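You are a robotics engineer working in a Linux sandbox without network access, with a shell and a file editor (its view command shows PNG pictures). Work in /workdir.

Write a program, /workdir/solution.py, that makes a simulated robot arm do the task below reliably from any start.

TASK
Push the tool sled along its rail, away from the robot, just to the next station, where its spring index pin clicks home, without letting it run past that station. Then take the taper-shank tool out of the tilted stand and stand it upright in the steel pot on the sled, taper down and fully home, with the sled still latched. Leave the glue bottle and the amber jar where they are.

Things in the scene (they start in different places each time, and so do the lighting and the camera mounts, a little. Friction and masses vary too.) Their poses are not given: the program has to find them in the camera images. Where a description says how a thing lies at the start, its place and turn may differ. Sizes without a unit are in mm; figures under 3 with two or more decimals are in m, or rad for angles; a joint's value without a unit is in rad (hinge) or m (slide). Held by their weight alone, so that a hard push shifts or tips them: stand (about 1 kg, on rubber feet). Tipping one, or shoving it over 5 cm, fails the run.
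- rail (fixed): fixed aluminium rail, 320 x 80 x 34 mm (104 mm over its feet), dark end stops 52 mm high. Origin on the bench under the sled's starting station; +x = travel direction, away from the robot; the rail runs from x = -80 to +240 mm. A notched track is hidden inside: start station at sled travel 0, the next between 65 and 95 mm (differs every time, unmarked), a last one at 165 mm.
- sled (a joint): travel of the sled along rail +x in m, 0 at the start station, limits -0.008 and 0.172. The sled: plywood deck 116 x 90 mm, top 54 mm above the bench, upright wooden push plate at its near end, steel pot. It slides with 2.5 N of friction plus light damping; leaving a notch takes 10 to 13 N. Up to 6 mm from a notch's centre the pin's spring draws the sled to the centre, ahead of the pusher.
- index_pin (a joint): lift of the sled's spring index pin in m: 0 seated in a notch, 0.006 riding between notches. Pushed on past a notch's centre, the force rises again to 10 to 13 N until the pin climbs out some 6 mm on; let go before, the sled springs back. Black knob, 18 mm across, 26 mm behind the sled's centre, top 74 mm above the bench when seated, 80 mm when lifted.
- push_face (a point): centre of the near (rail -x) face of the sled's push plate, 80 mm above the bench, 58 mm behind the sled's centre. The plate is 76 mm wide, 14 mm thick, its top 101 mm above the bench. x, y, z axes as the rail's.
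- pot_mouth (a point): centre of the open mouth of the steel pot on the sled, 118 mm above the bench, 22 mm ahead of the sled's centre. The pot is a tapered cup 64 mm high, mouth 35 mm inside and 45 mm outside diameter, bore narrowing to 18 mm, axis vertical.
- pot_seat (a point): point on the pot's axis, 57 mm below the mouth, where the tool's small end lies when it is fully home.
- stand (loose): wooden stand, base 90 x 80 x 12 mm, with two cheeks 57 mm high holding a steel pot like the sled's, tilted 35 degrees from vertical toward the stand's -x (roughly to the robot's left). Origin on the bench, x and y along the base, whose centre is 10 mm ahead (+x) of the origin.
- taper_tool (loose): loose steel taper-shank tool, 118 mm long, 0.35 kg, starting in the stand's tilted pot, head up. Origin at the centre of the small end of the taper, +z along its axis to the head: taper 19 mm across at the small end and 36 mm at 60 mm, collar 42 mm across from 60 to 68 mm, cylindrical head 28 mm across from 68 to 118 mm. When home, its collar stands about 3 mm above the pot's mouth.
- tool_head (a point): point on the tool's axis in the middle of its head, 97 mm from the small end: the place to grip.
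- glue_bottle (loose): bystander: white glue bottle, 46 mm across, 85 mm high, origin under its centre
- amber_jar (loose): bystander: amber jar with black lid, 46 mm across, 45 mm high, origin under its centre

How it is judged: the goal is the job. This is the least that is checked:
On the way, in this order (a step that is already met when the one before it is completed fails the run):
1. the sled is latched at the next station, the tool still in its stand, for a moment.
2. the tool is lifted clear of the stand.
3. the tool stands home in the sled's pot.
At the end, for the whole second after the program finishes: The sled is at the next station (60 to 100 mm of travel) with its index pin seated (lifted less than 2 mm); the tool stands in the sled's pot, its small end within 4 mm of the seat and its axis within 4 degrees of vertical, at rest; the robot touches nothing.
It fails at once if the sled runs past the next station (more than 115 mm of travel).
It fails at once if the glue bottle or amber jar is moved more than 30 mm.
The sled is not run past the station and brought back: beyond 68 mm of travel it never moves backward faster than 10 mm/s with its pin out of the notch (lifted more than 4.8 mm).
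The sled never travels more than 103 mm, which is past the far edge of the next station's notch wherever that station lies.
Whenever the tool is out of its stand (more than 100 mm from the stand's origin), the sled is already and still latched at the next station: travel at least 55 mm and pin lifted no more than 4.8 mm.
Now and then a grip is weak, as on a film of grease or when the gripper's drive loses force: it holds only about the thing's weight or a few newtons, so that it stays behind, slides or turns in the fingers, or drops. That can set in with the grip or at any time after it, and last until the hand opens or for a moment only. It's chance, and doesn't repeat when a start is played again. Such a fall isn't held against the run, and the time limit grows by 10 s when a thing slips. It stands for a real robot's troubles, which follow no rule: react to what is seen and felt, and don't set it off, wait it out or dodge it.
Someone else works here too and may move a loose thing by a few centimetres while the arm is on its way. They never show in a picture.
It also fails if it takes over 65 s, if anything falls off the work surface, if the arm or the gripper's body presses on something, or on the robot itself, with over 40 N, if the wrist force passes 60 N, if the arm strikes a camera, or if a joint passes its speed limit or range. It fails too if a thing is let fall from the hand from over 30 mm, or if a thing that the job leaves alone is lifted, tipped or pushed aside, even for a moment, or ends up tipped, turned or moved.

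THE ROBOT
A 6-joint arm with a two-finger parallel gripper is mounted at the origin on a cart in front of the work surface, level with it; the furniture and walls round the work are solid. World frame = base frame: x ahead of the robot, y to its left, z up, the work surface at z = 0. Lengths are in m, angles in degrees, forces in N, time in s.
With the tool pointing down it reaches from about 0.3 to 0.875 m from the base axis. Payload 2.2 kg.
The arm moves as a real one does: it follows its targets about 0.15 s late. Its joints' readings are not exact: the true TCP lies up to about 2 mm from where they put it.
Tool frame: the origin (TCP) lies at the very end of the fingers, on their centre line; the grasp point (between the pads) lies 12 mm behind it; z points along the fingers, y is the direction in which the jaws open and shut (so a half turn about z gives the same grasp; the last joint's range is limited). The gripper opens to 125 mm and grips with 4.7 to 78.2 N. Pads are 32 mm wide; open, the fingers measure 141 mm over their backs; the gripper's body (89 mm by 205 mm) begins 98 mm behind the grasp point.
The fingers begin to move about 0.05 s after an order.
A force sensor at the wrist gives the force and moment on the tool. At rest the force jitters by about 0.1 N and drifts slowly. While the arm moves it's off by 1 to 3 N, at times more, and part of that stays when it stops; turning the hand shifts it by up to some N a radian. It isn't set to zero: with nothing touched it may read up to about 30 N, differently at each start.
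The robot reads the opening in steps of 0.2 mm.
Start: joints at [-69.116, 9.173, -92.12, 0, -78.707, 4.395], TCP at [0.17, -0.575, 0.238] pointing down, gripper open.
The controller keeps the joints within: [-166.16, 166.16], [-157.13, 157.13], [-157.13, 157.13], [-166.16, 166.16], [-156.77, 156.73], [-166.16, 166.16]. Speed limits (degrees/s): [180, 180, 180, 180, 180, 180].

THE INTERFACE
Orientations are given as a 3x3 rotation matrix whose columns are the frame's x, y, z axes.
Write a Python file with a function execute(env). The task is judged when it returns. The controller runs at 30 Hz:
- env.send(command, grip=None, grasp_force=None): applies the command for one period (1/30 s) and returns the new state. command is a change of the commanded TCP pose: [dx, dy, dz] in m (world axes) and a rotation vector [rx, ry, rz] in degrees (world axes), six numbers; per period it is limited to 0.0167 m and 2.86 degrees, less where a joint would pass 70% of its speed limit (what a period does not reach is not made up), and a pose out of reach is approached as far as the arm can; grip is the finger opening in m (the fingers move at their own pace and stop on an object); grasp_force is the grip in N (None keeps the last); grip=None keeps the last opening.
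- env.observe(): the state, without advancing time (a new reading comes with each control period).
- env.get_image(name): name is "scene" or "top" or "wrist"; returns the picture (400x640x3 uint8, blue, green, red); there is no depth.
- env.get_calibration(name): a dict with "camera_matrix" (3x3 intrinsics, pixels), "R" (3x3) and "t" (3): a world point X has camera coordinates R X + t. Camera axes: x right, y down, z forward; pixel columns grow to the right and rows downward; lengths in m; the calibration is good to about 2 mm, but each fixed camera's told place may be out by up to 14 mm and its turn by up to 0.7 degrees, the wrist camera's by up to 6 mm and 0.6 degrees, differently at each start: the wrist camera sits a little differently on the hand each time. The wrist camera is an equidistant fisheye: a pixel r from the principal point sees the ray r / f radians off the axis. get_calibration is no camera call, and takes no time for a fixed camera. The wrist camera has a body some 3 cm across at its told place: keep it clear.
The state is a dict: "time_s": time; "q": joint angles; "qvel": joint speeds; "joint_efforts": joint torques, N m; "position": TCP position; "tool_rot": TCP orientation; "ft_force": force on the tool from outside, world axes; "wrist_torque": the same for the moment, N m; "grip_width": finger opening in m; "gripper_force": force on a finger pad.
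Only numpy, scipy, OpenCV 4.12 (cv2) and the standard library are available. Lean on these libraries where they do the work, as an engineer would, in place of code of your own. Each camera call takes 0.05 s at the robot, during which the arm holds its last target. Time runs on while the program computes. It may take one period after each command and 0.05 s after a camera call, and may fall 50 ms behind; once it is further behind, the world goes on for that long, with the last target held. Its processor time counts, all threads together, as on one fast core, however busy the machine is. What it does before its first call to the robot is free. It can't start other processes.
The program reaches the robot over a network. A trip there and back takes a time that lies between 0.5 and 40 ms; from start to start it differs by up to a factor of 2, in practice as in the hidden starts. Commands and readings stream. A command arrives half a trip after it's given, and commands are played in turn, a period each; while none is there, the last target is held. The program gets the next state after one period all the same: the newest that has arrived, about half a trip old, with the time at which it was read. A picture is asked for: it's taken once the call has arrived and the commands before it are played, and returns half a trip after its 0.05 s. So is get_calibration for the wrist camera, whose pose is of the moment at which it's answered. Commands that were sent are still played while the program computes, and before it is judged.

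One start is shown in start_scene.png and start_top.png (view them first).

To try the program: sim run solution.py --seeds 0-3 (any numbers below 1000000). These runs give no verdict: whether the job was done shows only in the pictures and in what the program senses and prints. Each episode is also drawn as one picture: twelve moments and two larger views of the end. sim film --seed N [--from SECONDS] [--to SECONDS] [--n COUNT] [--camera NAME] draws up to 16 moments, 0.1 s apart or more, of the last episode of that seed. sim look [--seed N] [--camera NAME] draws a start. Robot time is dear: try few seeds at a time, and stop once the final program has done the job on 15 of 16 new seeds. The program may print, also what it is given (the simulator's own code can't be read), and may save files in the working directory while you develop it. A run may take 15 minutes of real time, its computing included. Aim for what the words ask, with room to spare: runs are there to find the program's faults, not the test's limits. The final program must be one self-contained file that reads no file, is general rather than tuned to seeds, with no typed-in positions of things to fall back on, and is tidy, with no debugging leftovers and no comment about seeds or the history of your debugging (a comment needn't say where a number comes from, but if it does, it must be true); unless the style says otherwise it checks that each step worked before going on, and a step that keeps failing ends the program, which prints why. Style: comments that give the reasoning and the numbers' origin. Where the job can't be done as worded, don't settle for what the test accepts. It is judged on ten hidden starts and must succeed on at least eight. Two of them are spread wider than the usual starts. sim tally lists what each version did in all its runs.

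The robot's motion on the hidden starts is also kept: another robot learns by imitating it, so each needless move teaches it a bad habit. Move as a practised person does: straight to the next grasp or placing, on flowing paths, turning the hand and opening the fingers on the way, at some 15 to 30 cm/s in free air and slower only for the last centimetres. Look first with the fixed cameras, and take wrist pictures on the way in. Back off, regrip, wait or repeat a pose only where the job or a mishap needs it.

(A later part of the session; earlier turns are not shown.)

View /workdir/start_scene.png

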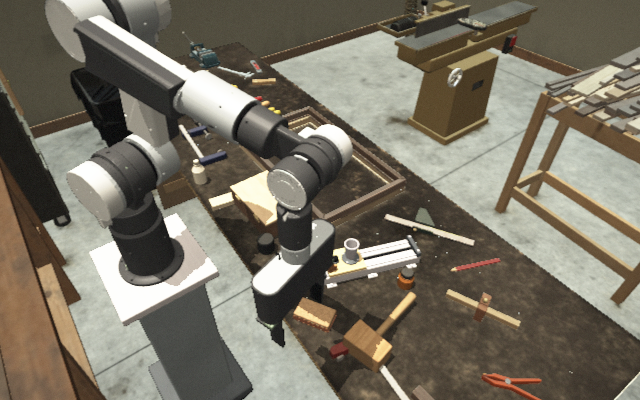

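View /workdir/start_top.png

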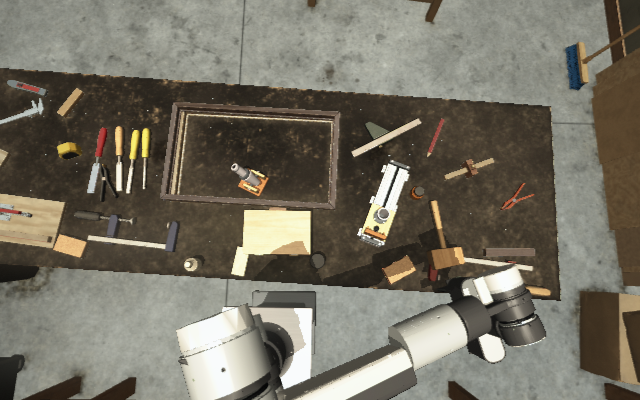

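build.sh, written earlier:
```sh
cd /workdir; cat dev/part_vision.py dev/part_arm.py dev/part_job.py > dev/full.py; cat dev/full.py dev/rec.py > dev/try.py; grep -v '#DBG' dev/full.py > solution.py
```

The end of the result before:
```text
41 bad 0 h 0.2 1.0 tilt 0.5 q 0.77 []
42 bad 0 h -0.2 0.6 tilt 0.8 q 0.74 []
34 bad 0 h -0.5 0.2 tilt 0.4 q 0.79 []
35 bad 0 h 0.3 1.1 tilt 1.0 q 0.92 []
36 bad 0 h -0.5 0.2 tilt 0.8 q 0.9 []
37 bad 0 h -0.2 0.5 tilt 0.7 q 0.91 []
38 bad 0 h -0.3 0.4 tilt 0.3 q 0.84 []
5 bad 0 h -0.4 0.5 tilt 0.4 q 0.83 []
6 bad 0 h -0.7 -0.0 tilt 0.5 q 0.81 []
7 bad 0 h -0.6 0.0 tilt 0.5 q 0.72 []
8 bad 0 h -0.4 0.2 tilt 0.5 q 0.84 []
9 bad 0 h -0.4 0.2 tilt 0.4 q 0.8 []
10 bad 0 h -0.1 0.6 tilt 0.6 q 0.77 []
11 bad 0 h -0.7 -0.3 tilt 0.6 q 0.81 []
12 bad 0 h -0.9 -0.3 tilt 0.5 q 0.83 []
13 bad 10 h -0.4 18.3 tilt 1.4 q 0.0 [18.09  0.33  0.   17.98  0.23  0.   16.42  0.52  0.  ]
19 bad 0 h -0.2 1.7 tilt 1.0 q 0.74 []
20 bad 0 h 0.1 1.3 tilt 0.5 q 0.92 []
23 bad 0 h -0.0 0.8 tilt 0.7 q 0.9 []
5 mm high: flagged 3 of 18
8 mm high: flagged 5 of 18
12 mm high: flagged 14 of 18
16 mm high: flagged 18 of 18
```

```bash
cd /workdir && cat > dev/probe.py <<'E'

def _high(job,goal):
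    arm=job.arm
    T=job.sled@POT_SEAT@pose((.6*MM,.6*MM,10*MM),(2*DEG,-1*DEG,0));g=goal()@job.held
    T[:3,:3]=pose(turn=(2*DEG,-1*DEG,0))[:3,:3]@g[:3,:3]
    arm.move(T@np.linalg.inv(job.held),SLOW);arm.wait(.9);return True
Job.feel_home=_high
_run=Job.run
def _probe(job):
    _run(job);arm=job.arm;arm.opening=0;arm.wait(.5)
    top=job.sled@POT_SEAT@pose((10*MM,0,TOOL_LENGTH),np.pi*X)
    arm.move(shifted(top,.03*Z),NEAR);arm.move(shifted(top,.014*Z),NEAR);arm.wait(.8);f0=arm.state['ft_force'][2]
    hit=arm.move(shifted(top,-.012*Z),.007,lambda:arm.state['ft_force'][2]-f0>4.5)
    print('TOP felt',hit,'at mm above home',round((arm.hand[2,3]-top[2,3])*1e3,1));arm.halt()
    arm.move(shifted(top,.03*Z),NEAR);arm.move(job.pusher(-.012,.21),FAST);arm.move(job.pusher(-.008),BRISK);arm.wait(.8)
    f0=arm.state['ft_force'];x=job.sled[:3,0];rec=[]
    def w():
        rec.append((round((np.linalg.inv(job.pusher(0))@arm.hand)[0,3]*1e3,1),round((f0-arm.state['ft_force'])@x,1)));return rec[-1][1]>9
    arm.move(job.pusher(.008),.008,w);arm.halt();print('LATCH mm,N',[tuple(map(float,r)) for r in rec[-24::3]],rec[-1]);arm.move(job.pusher(-.012),.03);arm.wait(.5)
Job.run=_probe
E
cat dev/try.py dev/probe.py > dev/try_probe.py; F="grep -v -e ^.....\[ -e ^....cal -e top.s -e drawn -e ^....sled -e click -e ^....stand"; sim run dev/try_probe.py --seeds 100,104 | $F
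```

```text
seed 100: ran (27.14 s, 0.28 s of it while the program computed)
  peaks (forces smoothed over 0.04 s; joint_speed as a share of its limit): {'wrist_N': 23.9, 'joint_speed': 0.41}
  printed:
    pushed 89.4 travel 93.8
    grip (35, 0) 2.43
    gripped 9.62 0.026989 75.0471904501319
    held [-0.2  0.1 85.5] yaw -180.0 tilt 179.7 0.784 10.233 74.99
    yaw 220 1.95
    held [-0.5  0.1 85.5] yaw -180.0 tilt 179.7 0.821 12.817 74.989
    held [-0.6  0.2 85.5] yaw 180.0 tilt 179.8 0.774 13.533 74.99
    tip [0.  0.5 9.8] yaw -140.0 tilt 2.2 14.917
    in pot [ 0.2 -0.1 -0.3] yaw 0.0 tilt 0.4 0.765 15.975
    Done: the sled is latched at the next station and the tool is home in it.
    TOP felt True at mm above home -0.1
    LATCH mm,N [(-1.9, -0.4), (-1.1, -0.2), (-0.4, -0.4), (-0.3, 1.6), (-0.3, 3.5), (-0.3, 5.8), (-0.2, 7.4), (-0.2, 8.4)] (np.float64(-0.2), np.float64(9.4))
    data/run_44_328.pkl
seed 104: ran (26.12 s, 0.23 s of it while the program computed)
  peaks (forces smoothed over 0.04 s; joint_speed as a share of its limit): {'wrist_N': 22.65, 'joint_speed': 0.31}
  printed:
    pushed 70.4 travel 75.9
    grip (35, 0) 2.13
    gripped 8.82 0.026989 75.0453058630228
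    held [ 0.   0.  85.5] yaw 180.0 tilt 180.0 0.836 9.442 74.99
    yaw 200 1.94
    held [-0.   0.  85.5] yaw 180.0 tilt 179.9 0.891 12.225 74.989
    held [-0.1  0.  85.6] yaw 180.0 tilt 179.9 0.8 12.908 74.99
    tip [0.1 0.8 9.8] yaw -160.0 tilt 2.2 14.242
    in pot [-0.1 -0.3 -0. ] yaw -0.0 tilt 0.4 0.862 15.292
    Done: the sled is latched at the next station and the tool is home in it.
    TOP felt True at mm above home -0.1
    LATCH mm,N [(-2.5, 0.3), (-1.7, 0.3), (-0.9, 0.3), (-0.4, 1.2), (-0.4, 3.0), (-0.4, 4.9), (-0.4, 7.3), (-0.4, 8.6)] (np.float64(-0.4), np.float64(9.5))
    data/run_43_152.pkl
2 run
```

```bash
cd /workdir && sh dev/build.sh && awk 'length>100' solution.py; grep -c -i -e dbg -e seed solution.py; md5sum solution.py; sim run solution.py --seeds 200-207
```

```text
0
f389e5c7ac0d93e80b583c8e26cb7ecd  solution.py
seed 200: ran (16.72 s, 0.22 s of it while the program computed)
  peaks (forces smoothed over 0.04 s; joint_speed as a share of its limit): {'wrist_N': 23.78, 'joint_speed': 0.23}
  printed:
    Done: the sled is latched at the next station and the tool is home in it.
seed 201: ran (16.96 s, 0.22 s of it while the program computed)
  peaks (forces smoothed over 0.04 s; joint_speed as a share of its limit): {'wrist_N': 23.38, 'joint_speed': 0.22}
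  printed:
    Done: the sled is latched at the next station and the tool is home in it.
seed 202: ran (16.61 s, 0.23 s of it while the program computed)
  peaks (forces smoothed over 0.04 s; joint_speed as a share of its limit): {'wrist_N': 22.06, 'joint_speed': 0.29}
  printed:
    Done: the sled is latched at the next station and the tool is home in it.
seed 203: ran (16.91 s, 0.32 s of it while the program computed)
  peaks (forces smoothed over 0.04 s; joint_speed as a share of its limit): {'wrist_N': 23.22, 'joint_speed': 0.25}
  printed:
    Done: the sled is latched at the next station and the tool is home in it.
seed 204: ran (15.98 s, 0.15 s of it while the program computed)
  peaks (forces smoothed over 0.04 s; joint_speed as a share of its limit): {'wrist_N': 23.1, 'joint_speed': 0.24}
  printed:
    Done: the sled is latched at the next station and the tool is home in it.
seed 205: ran (19.57 s, 0.39 s of it while the program computed)
  peaks (forces smoothed over 0.04 s; joint_speed as a share of its limit): {'wrist_N': 24.06, 'joint_speed': 0.32}
  printed:
    9.8 s: the tool slides in the fingers; gripping again
    Done: the sled is latched at the next station and the tool is home in it.
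seed 206: ran (17.59 s, 0.26 s of it while the program computed)
  peaks (forces smoothed over 0.04 s; joint_speed as a share of its limit): {'wrist_N': 23.38, 'joint_speed': 0.2}
  printed:
    Done: the sled is latched at the next station and the tool is home in it.
seed 207: ran (17.37 s, 0.2 s of it while the program computed)
  peaks (forces smoothed over 0.04 s; joint_speed as a share of its limit): {'wrist_N': 23.96, 'joint_speed': 0.28}
  printed:
    Done: the sled is latched at the next station and the tool is home in it.
seed 200 drawn, picture: /workdir/pics/film_63_200.png
seed 201 drawn, picture: /workdir/pics/film_63_201.png
seed 202 drawn, picture: /workdir/pics/film_63_202.png
seed 203 drawn, picture: /workdir/pics/film_63_203.png
seed 204 drawn, picture: /workdir/pics/film_63_204.png
seed 205 drawn, picture: /workdir/pics/film_63_205.png
seed 206 drawn, picture: /workdir/pics/film_63_206.png
seed 207 drawn, picture: /workdir/pics/film_63_207.png
8 run
```

```bash
cd /workdir && sim run solution.py --seeds 208-215
```

View /workdir/pics/film_63_205.png

```text
seed 208: ran (16.75 s, 0.24 s of it while the program computed)
  peaks (forces smoothed over 0.04 s; joint_speed as a share of its limit): {'wrist_N': 22.39, 'joint_speed': 0.27}
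  printed:
    Done: the sled is latched at the next station and the tool is home in it.
seed 209: ran (16.01 s, 0.28 s of it while the program computed)
  peaks (forces smoothed over 0.04 s; joint_speed as a share of its limit): {'wrist_N': 22.91, 'joint_speed': 0.29}
  printed:
    Done: the sled is latched at the next station and the tool is home in it.
seed 210: ran (16.76 s, 0.37 s of it while the program computed)
  peaks (forces smoothed over 0.04 s; joint_speed as a share of its limit): {'wrist_N': 22.15, 'joint_speed': 0.27}
  printed:
    Done: the sled is latched at the next station and the tool is home in it.
seed 211: ran (16.67 s, 0.29 s of it while the program computed)
  peaks (forces smoothed over 0.04 s; joint_speed as a share of its limit): {'wrist_N': 23.82, 'joint_speed': 0.27}
  printed:
    Done: the sled is latched at the next station and the tool is home in it.
seed 212: ran (17.73 s, 0.26 s of it while the program computed)
  peaks (forces smoothed over 0.04 s; joint_speed as a share of its limit): {'wrist_N': 21.99, 'joint_speed': 0.32}
  printed:
    8.8 s: the grip is weak; gripping again
    Done: the sled is latched at the next station and the tool is home in it.
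seed 213: ran (17.01 s, 0.22 s of it while the program computed)
  peaks (forces smoothed over 0.04 s; joint_speed as a share of its limit): {'wrist_N': 22.63, 'joint_speed': 0.27}
  printed:
    Done: the sled is latched at the next station and the tool is home in it.
seed 214: ran (17.92 s, 0.19 s of it while the program computed)
  peaks (forces smoothed over 0.04 s; joint_speed as a share of its limit): {'wrist_N': 21.93, 'joint_speed': 0.32}
  printed:
    9.1 s: the grip is weak; gripping again
    Done: the sled is latched at the next station and the tool is home in it.
seed 215: ran (16.79 s, 0.36 s of it while the program computed)
  peaks (forces smoothed over 0.04 s; joint_speed as a share of its limit): {'wrist_N': 23.08, 'joint_speed': 0.23}
  printed:
    Done: the sled is latched at the next station and the tool is home in it.
seed 208 drawn, picture: /workdir/pics/film_71_208.png
seed 209 drawn, picture: /workdir/pics/film_71_209.png
seed 210 drawn, picture: /workdir/pics/film_71_210.png
seed 211 drawn, picture: /workdir/pics/film_71_211.png
seed 212 drawn, picture: /workdir/pics/film_71_212.png
seed 213 drawn, picture: /workdir/pics/film_71_213.png
seed 214 drawn, picture: /workdir/pics/film_71_214.png
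seed 215 drawn, picture: /workdir/pics/film_71_215.png
8 run
```

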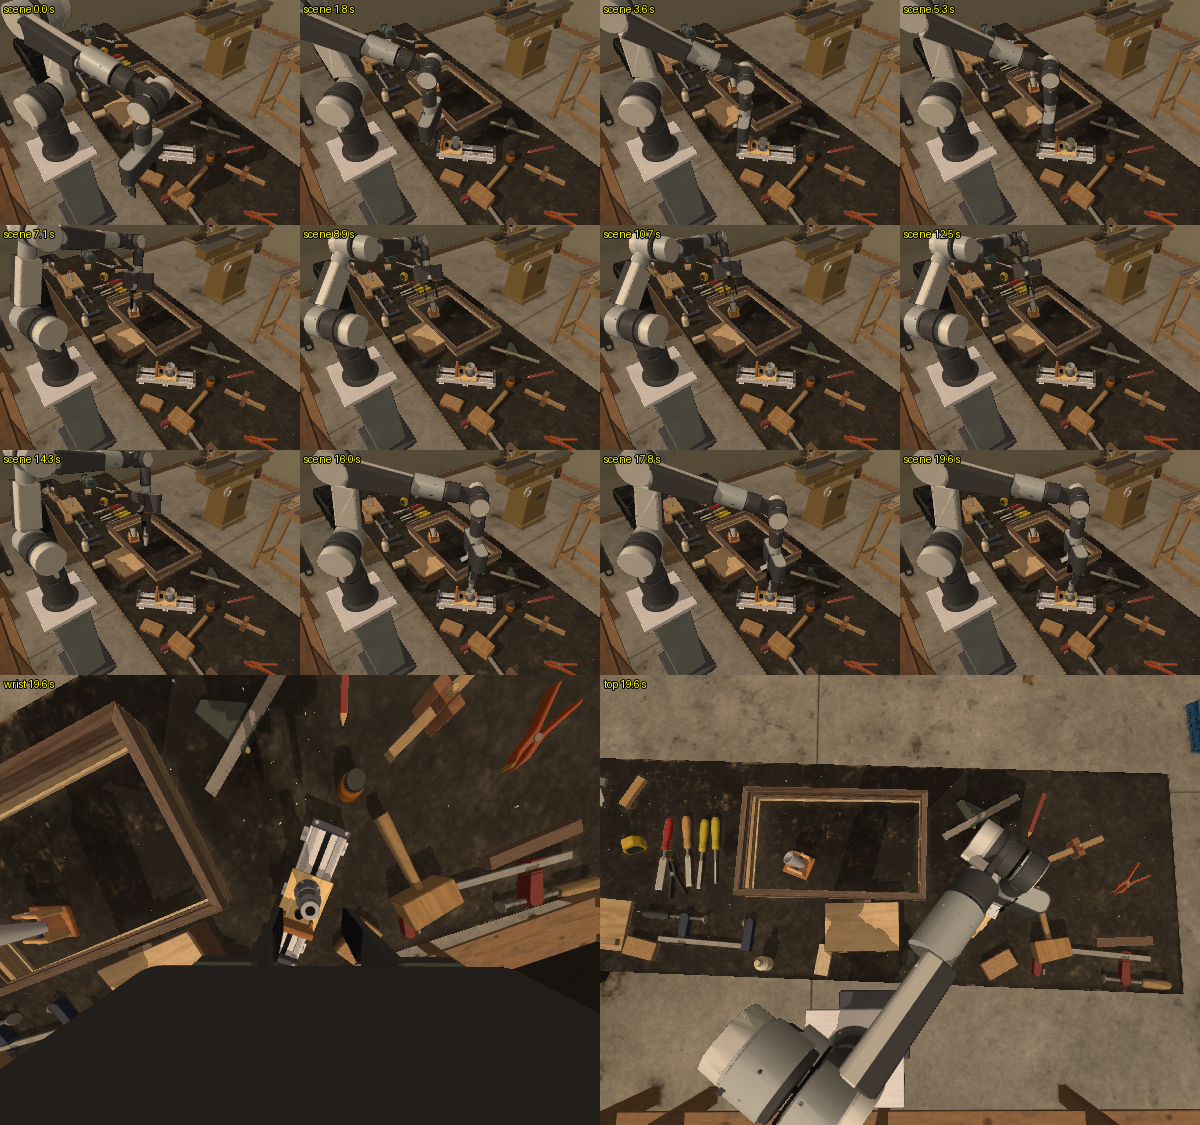

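```bash
cd /workdir && python3 - <<'E'
import cv2,glob,numpy as np
W=[];T=[];D=[]
for s in range(200,216):
    im=cv2.imread(glob.glob(f'pics/film_*_{s}.png')[0])
    def lab(c): c=c.copy();cv2.putText(c,str(s),(5,20),0,.7,(0,255,0),2);return c
    W.append(lab(cv2.resize(im[780:990,200:420],None,fx=1.8,fy=1.8,interpolation=cv2.INTER_CUBIC)))
    T.append(lab(im[770:1010,680:1080]))
    a=im[0:225,300:600];b=im[450:675,900:1200]
    D.append(lab(cv2.resize(np.clip(cv2.absdiff(a,b).astype(int)*3,0,255).astype(np.uint8)[40:200,60:240],None,fx=2.2,fy=2.2)))
for n,L in (('w',W),('t',T),('d',D)): cv2.imwrite(f'dev/end_{n}.png',np.vstack([np.hstack(L[i:i+4]) for i in range(0,16,4)]))
E
sim tally | tail -40
```

View /workdir/dev/end_w.png

View /workdir/dev/end_t.png

View /workdir/dev/end_d.png

```text
versions 1-4: 7 runs
version 5, dev/try.py: 8 runs, on seeds 1-8; peak wrist force 24 N, highest fall 0 mm, largest shift of a thing to be left alone 0 mm
version 6, dev/try_inject.py: 6 runs, on seeds 10-15; peak wrist force 61 N, highest fall 126 mm, largest shift of a thing to be left alone 0 mm
version 7, dev/try_inject.py: 4 runs, on seeds 14,16-18; peak wrist force 23 N, highest fall 69 mm, largest shift of a thing to be left alone 0 mm
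version 8, dev/try_inject.py: 7 runs, on seeds 19-25; peak wrist force 23 N, highest fall 154 mm, largest shift of a thing to be left alone 0 mm
version 9, dev/try_inject.py: 1 runs, on seeds 22; peak wrist force 43 N, highest fall 5 mm, largest shift of a thing to be left alone 0 mm
version 10, dev/try_inject.py: 1 runs, on seeds 22; peak wrist force 22 N, highest fall 45 mm, largest shift of a thing to be left alone 0 mm
version 11, dev/try_inject.py: 2 runs, on seeds 22,26; peak wrist force 33 N, highest fall 0 mm, largest shift of a thing to be left alone 0 mm
version 12, dev/try_inject.py: 7 runs, on seeds 22,26-30; peak wrist force 33 N, highest fall 114 mm, largest shift of a thing to be left alone 0 mm
version 13, solution.py: 8 runs, on seeds 100-107; peak wrist force 24 N, highest fall 0 mm, largest shift of a thing to be left alone 0 mm
version 14, dev/try.py: 2 runs, on seeds 100,104; peak wrist force 24 N, highest fall 0 mm, largest shift of a thing to be left alone 0 mm
version 15, dev/try_probe.py: 2 runs, on seeds 100,104; peak wrist force 24 N, highest fall 2 mm, largest shift of a thing to be left alone 0 mm
version 16, solution.py as it stands: 16 runs, on seeds 200-215; peak wrist force 24 N, highest fall 0 mm, largest shift of a thing to be left alone 0 mm
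```

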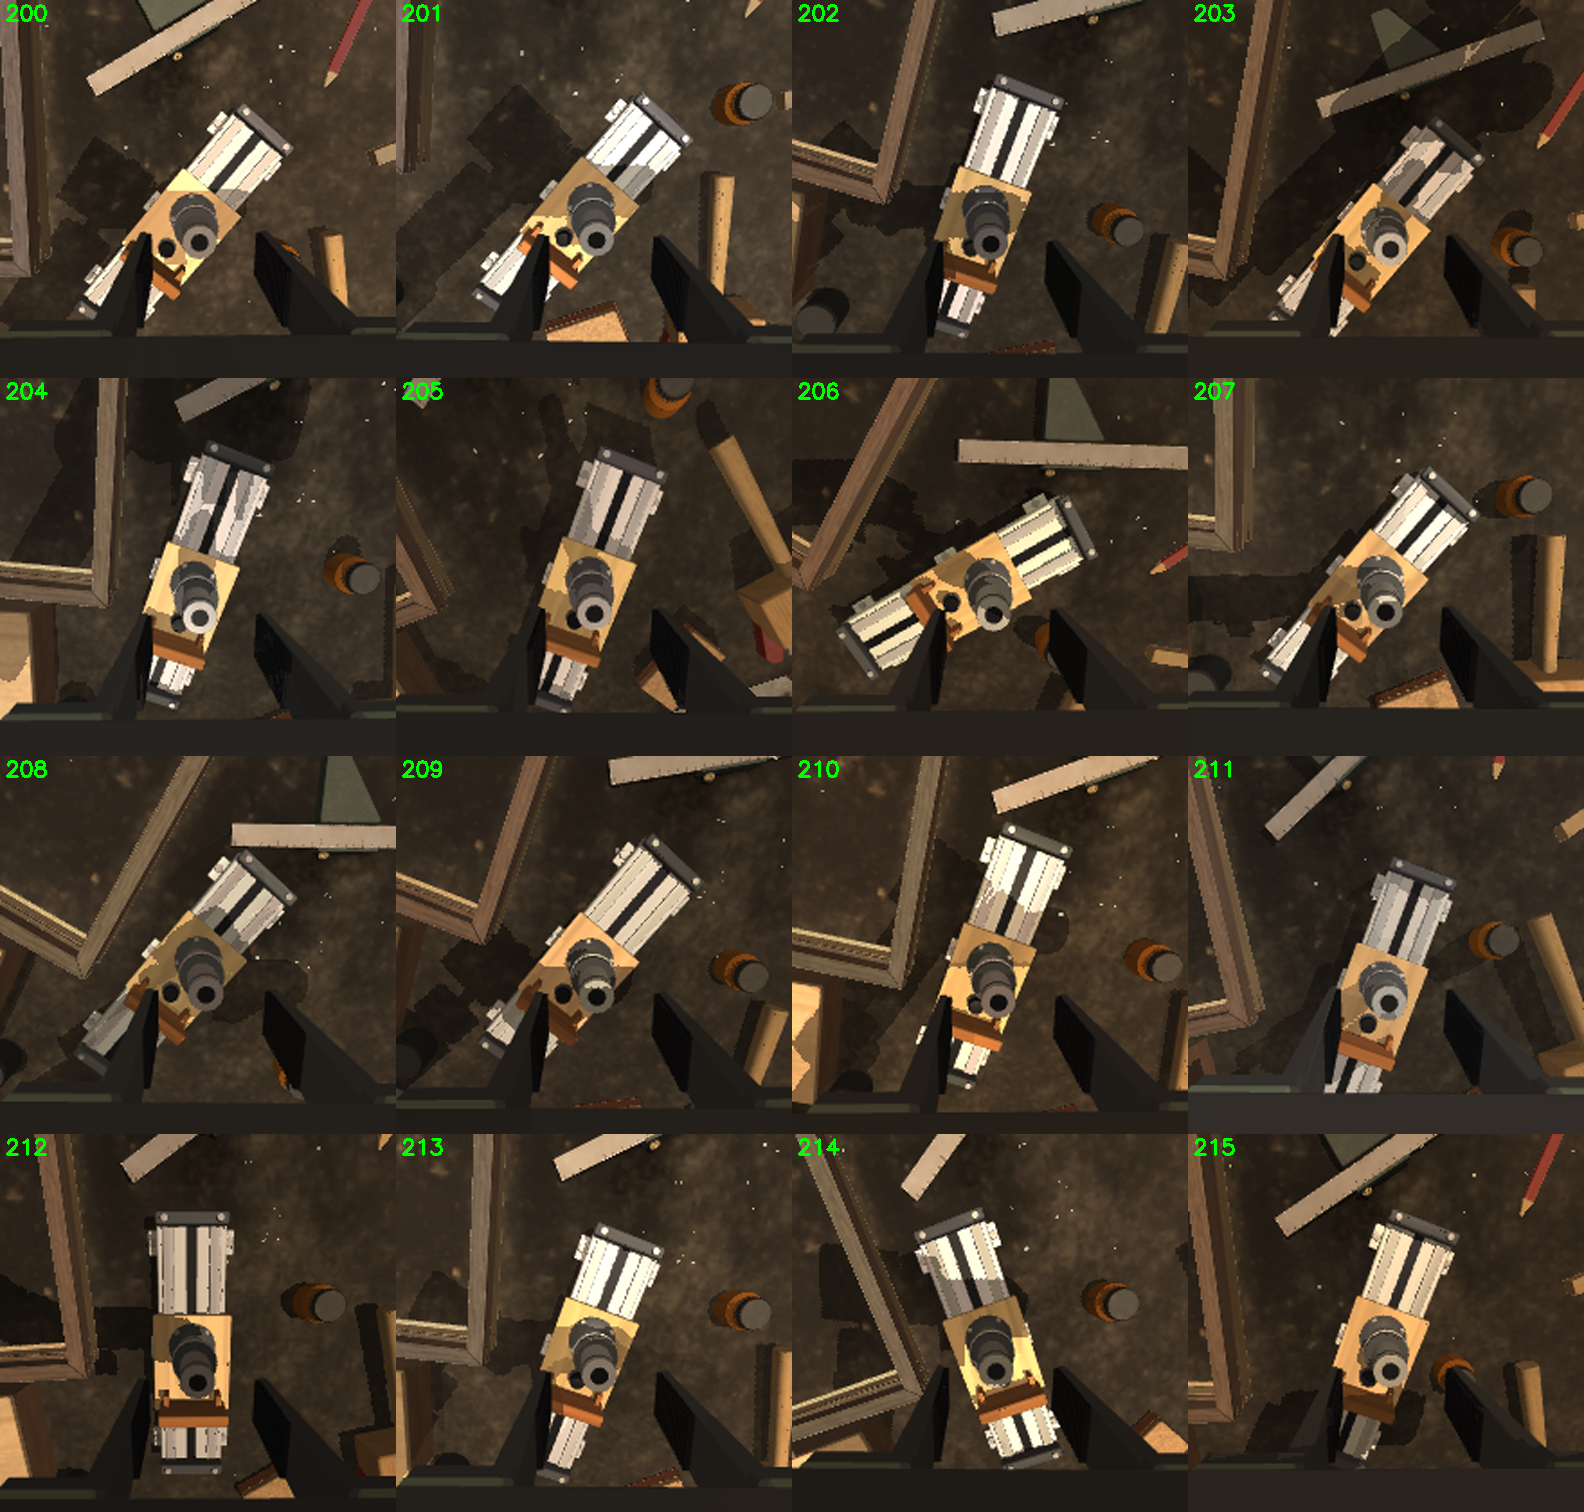

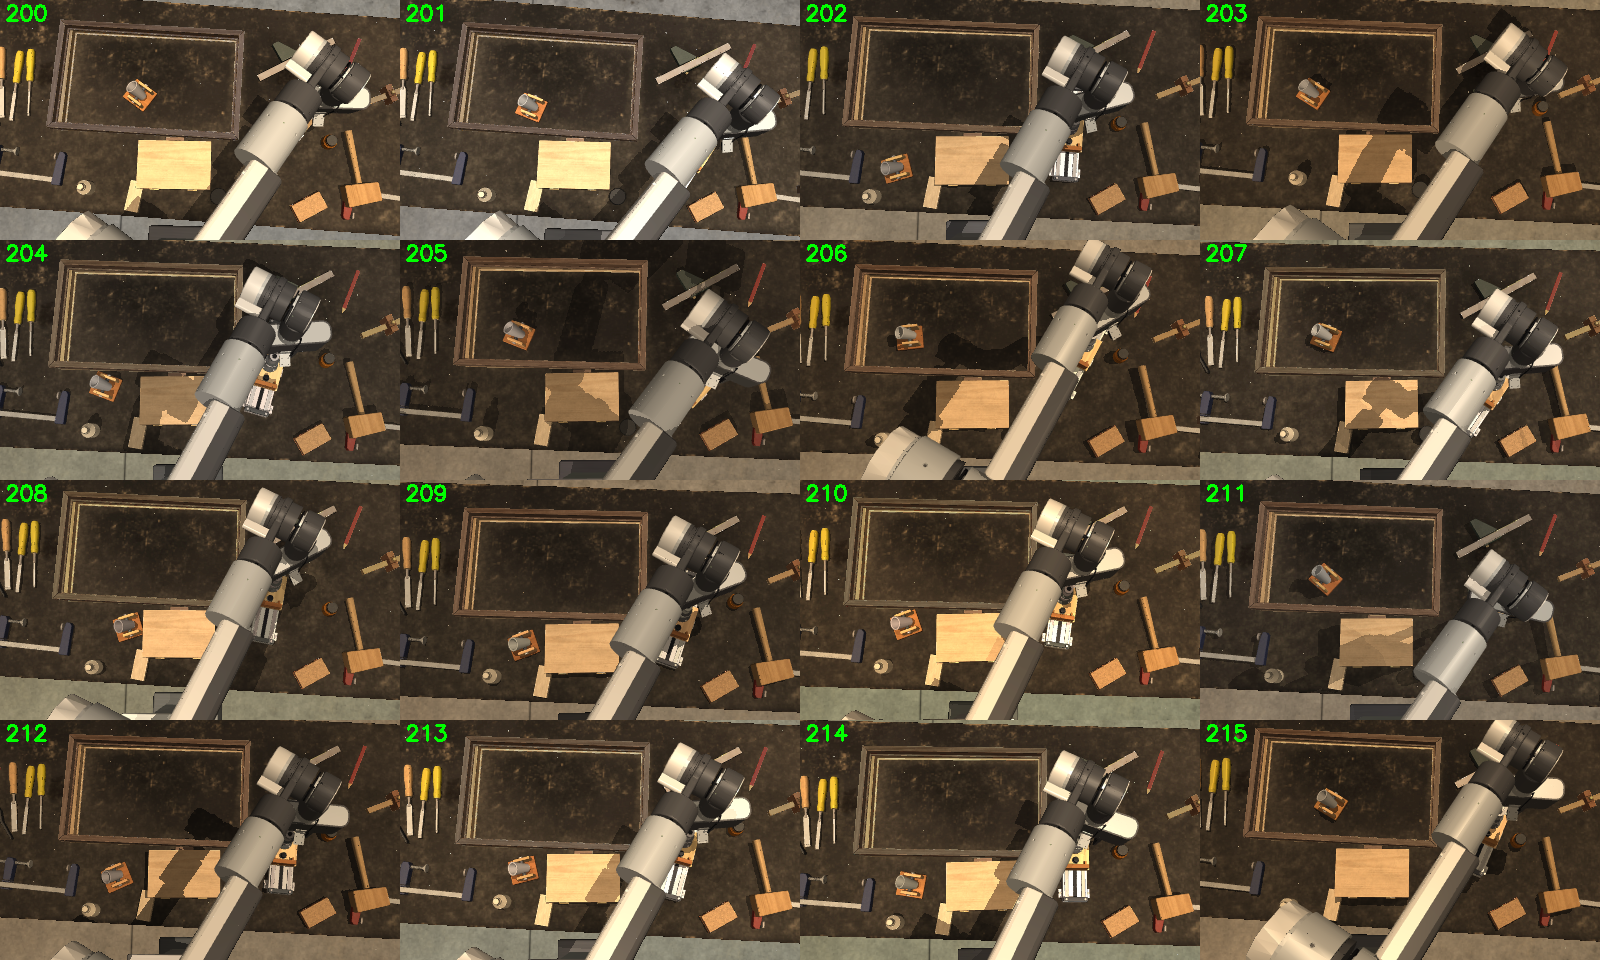

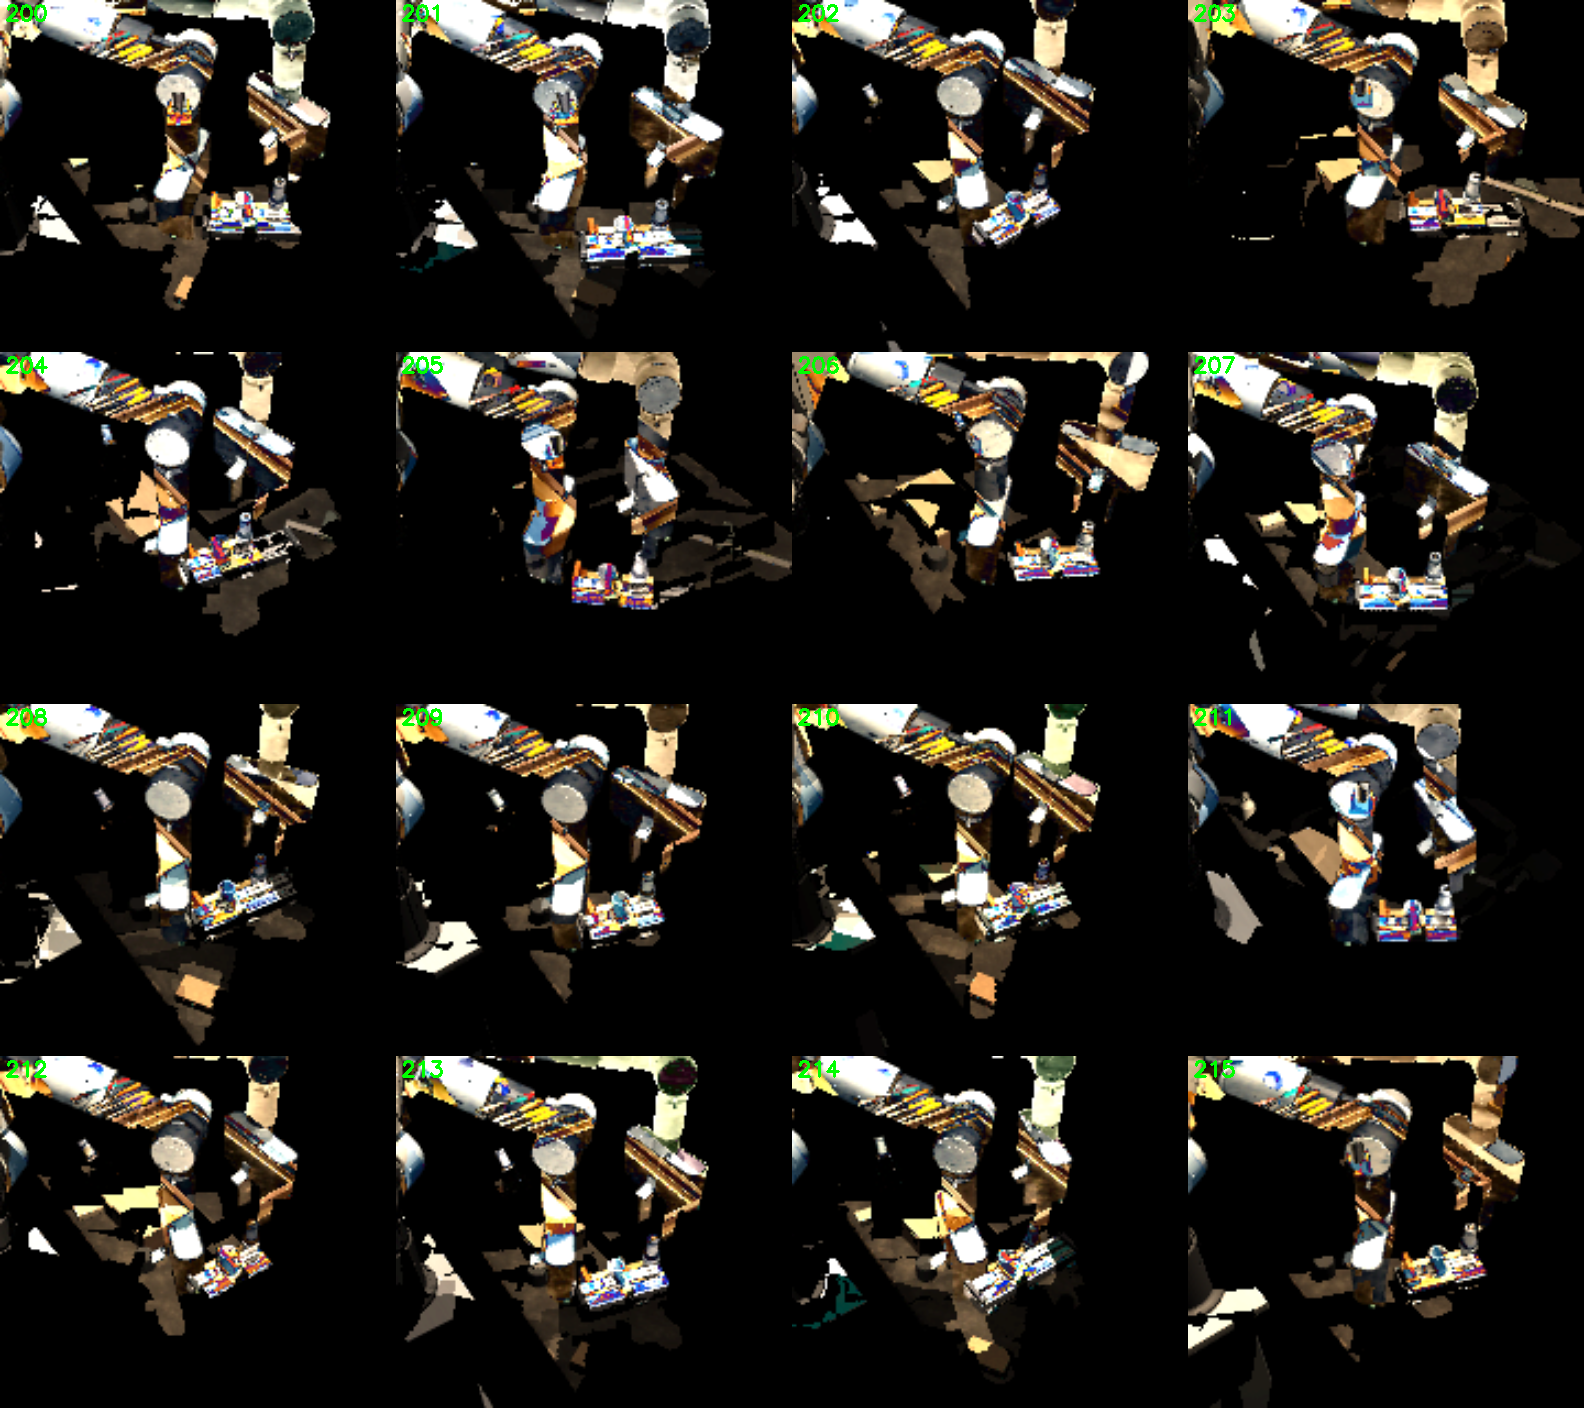

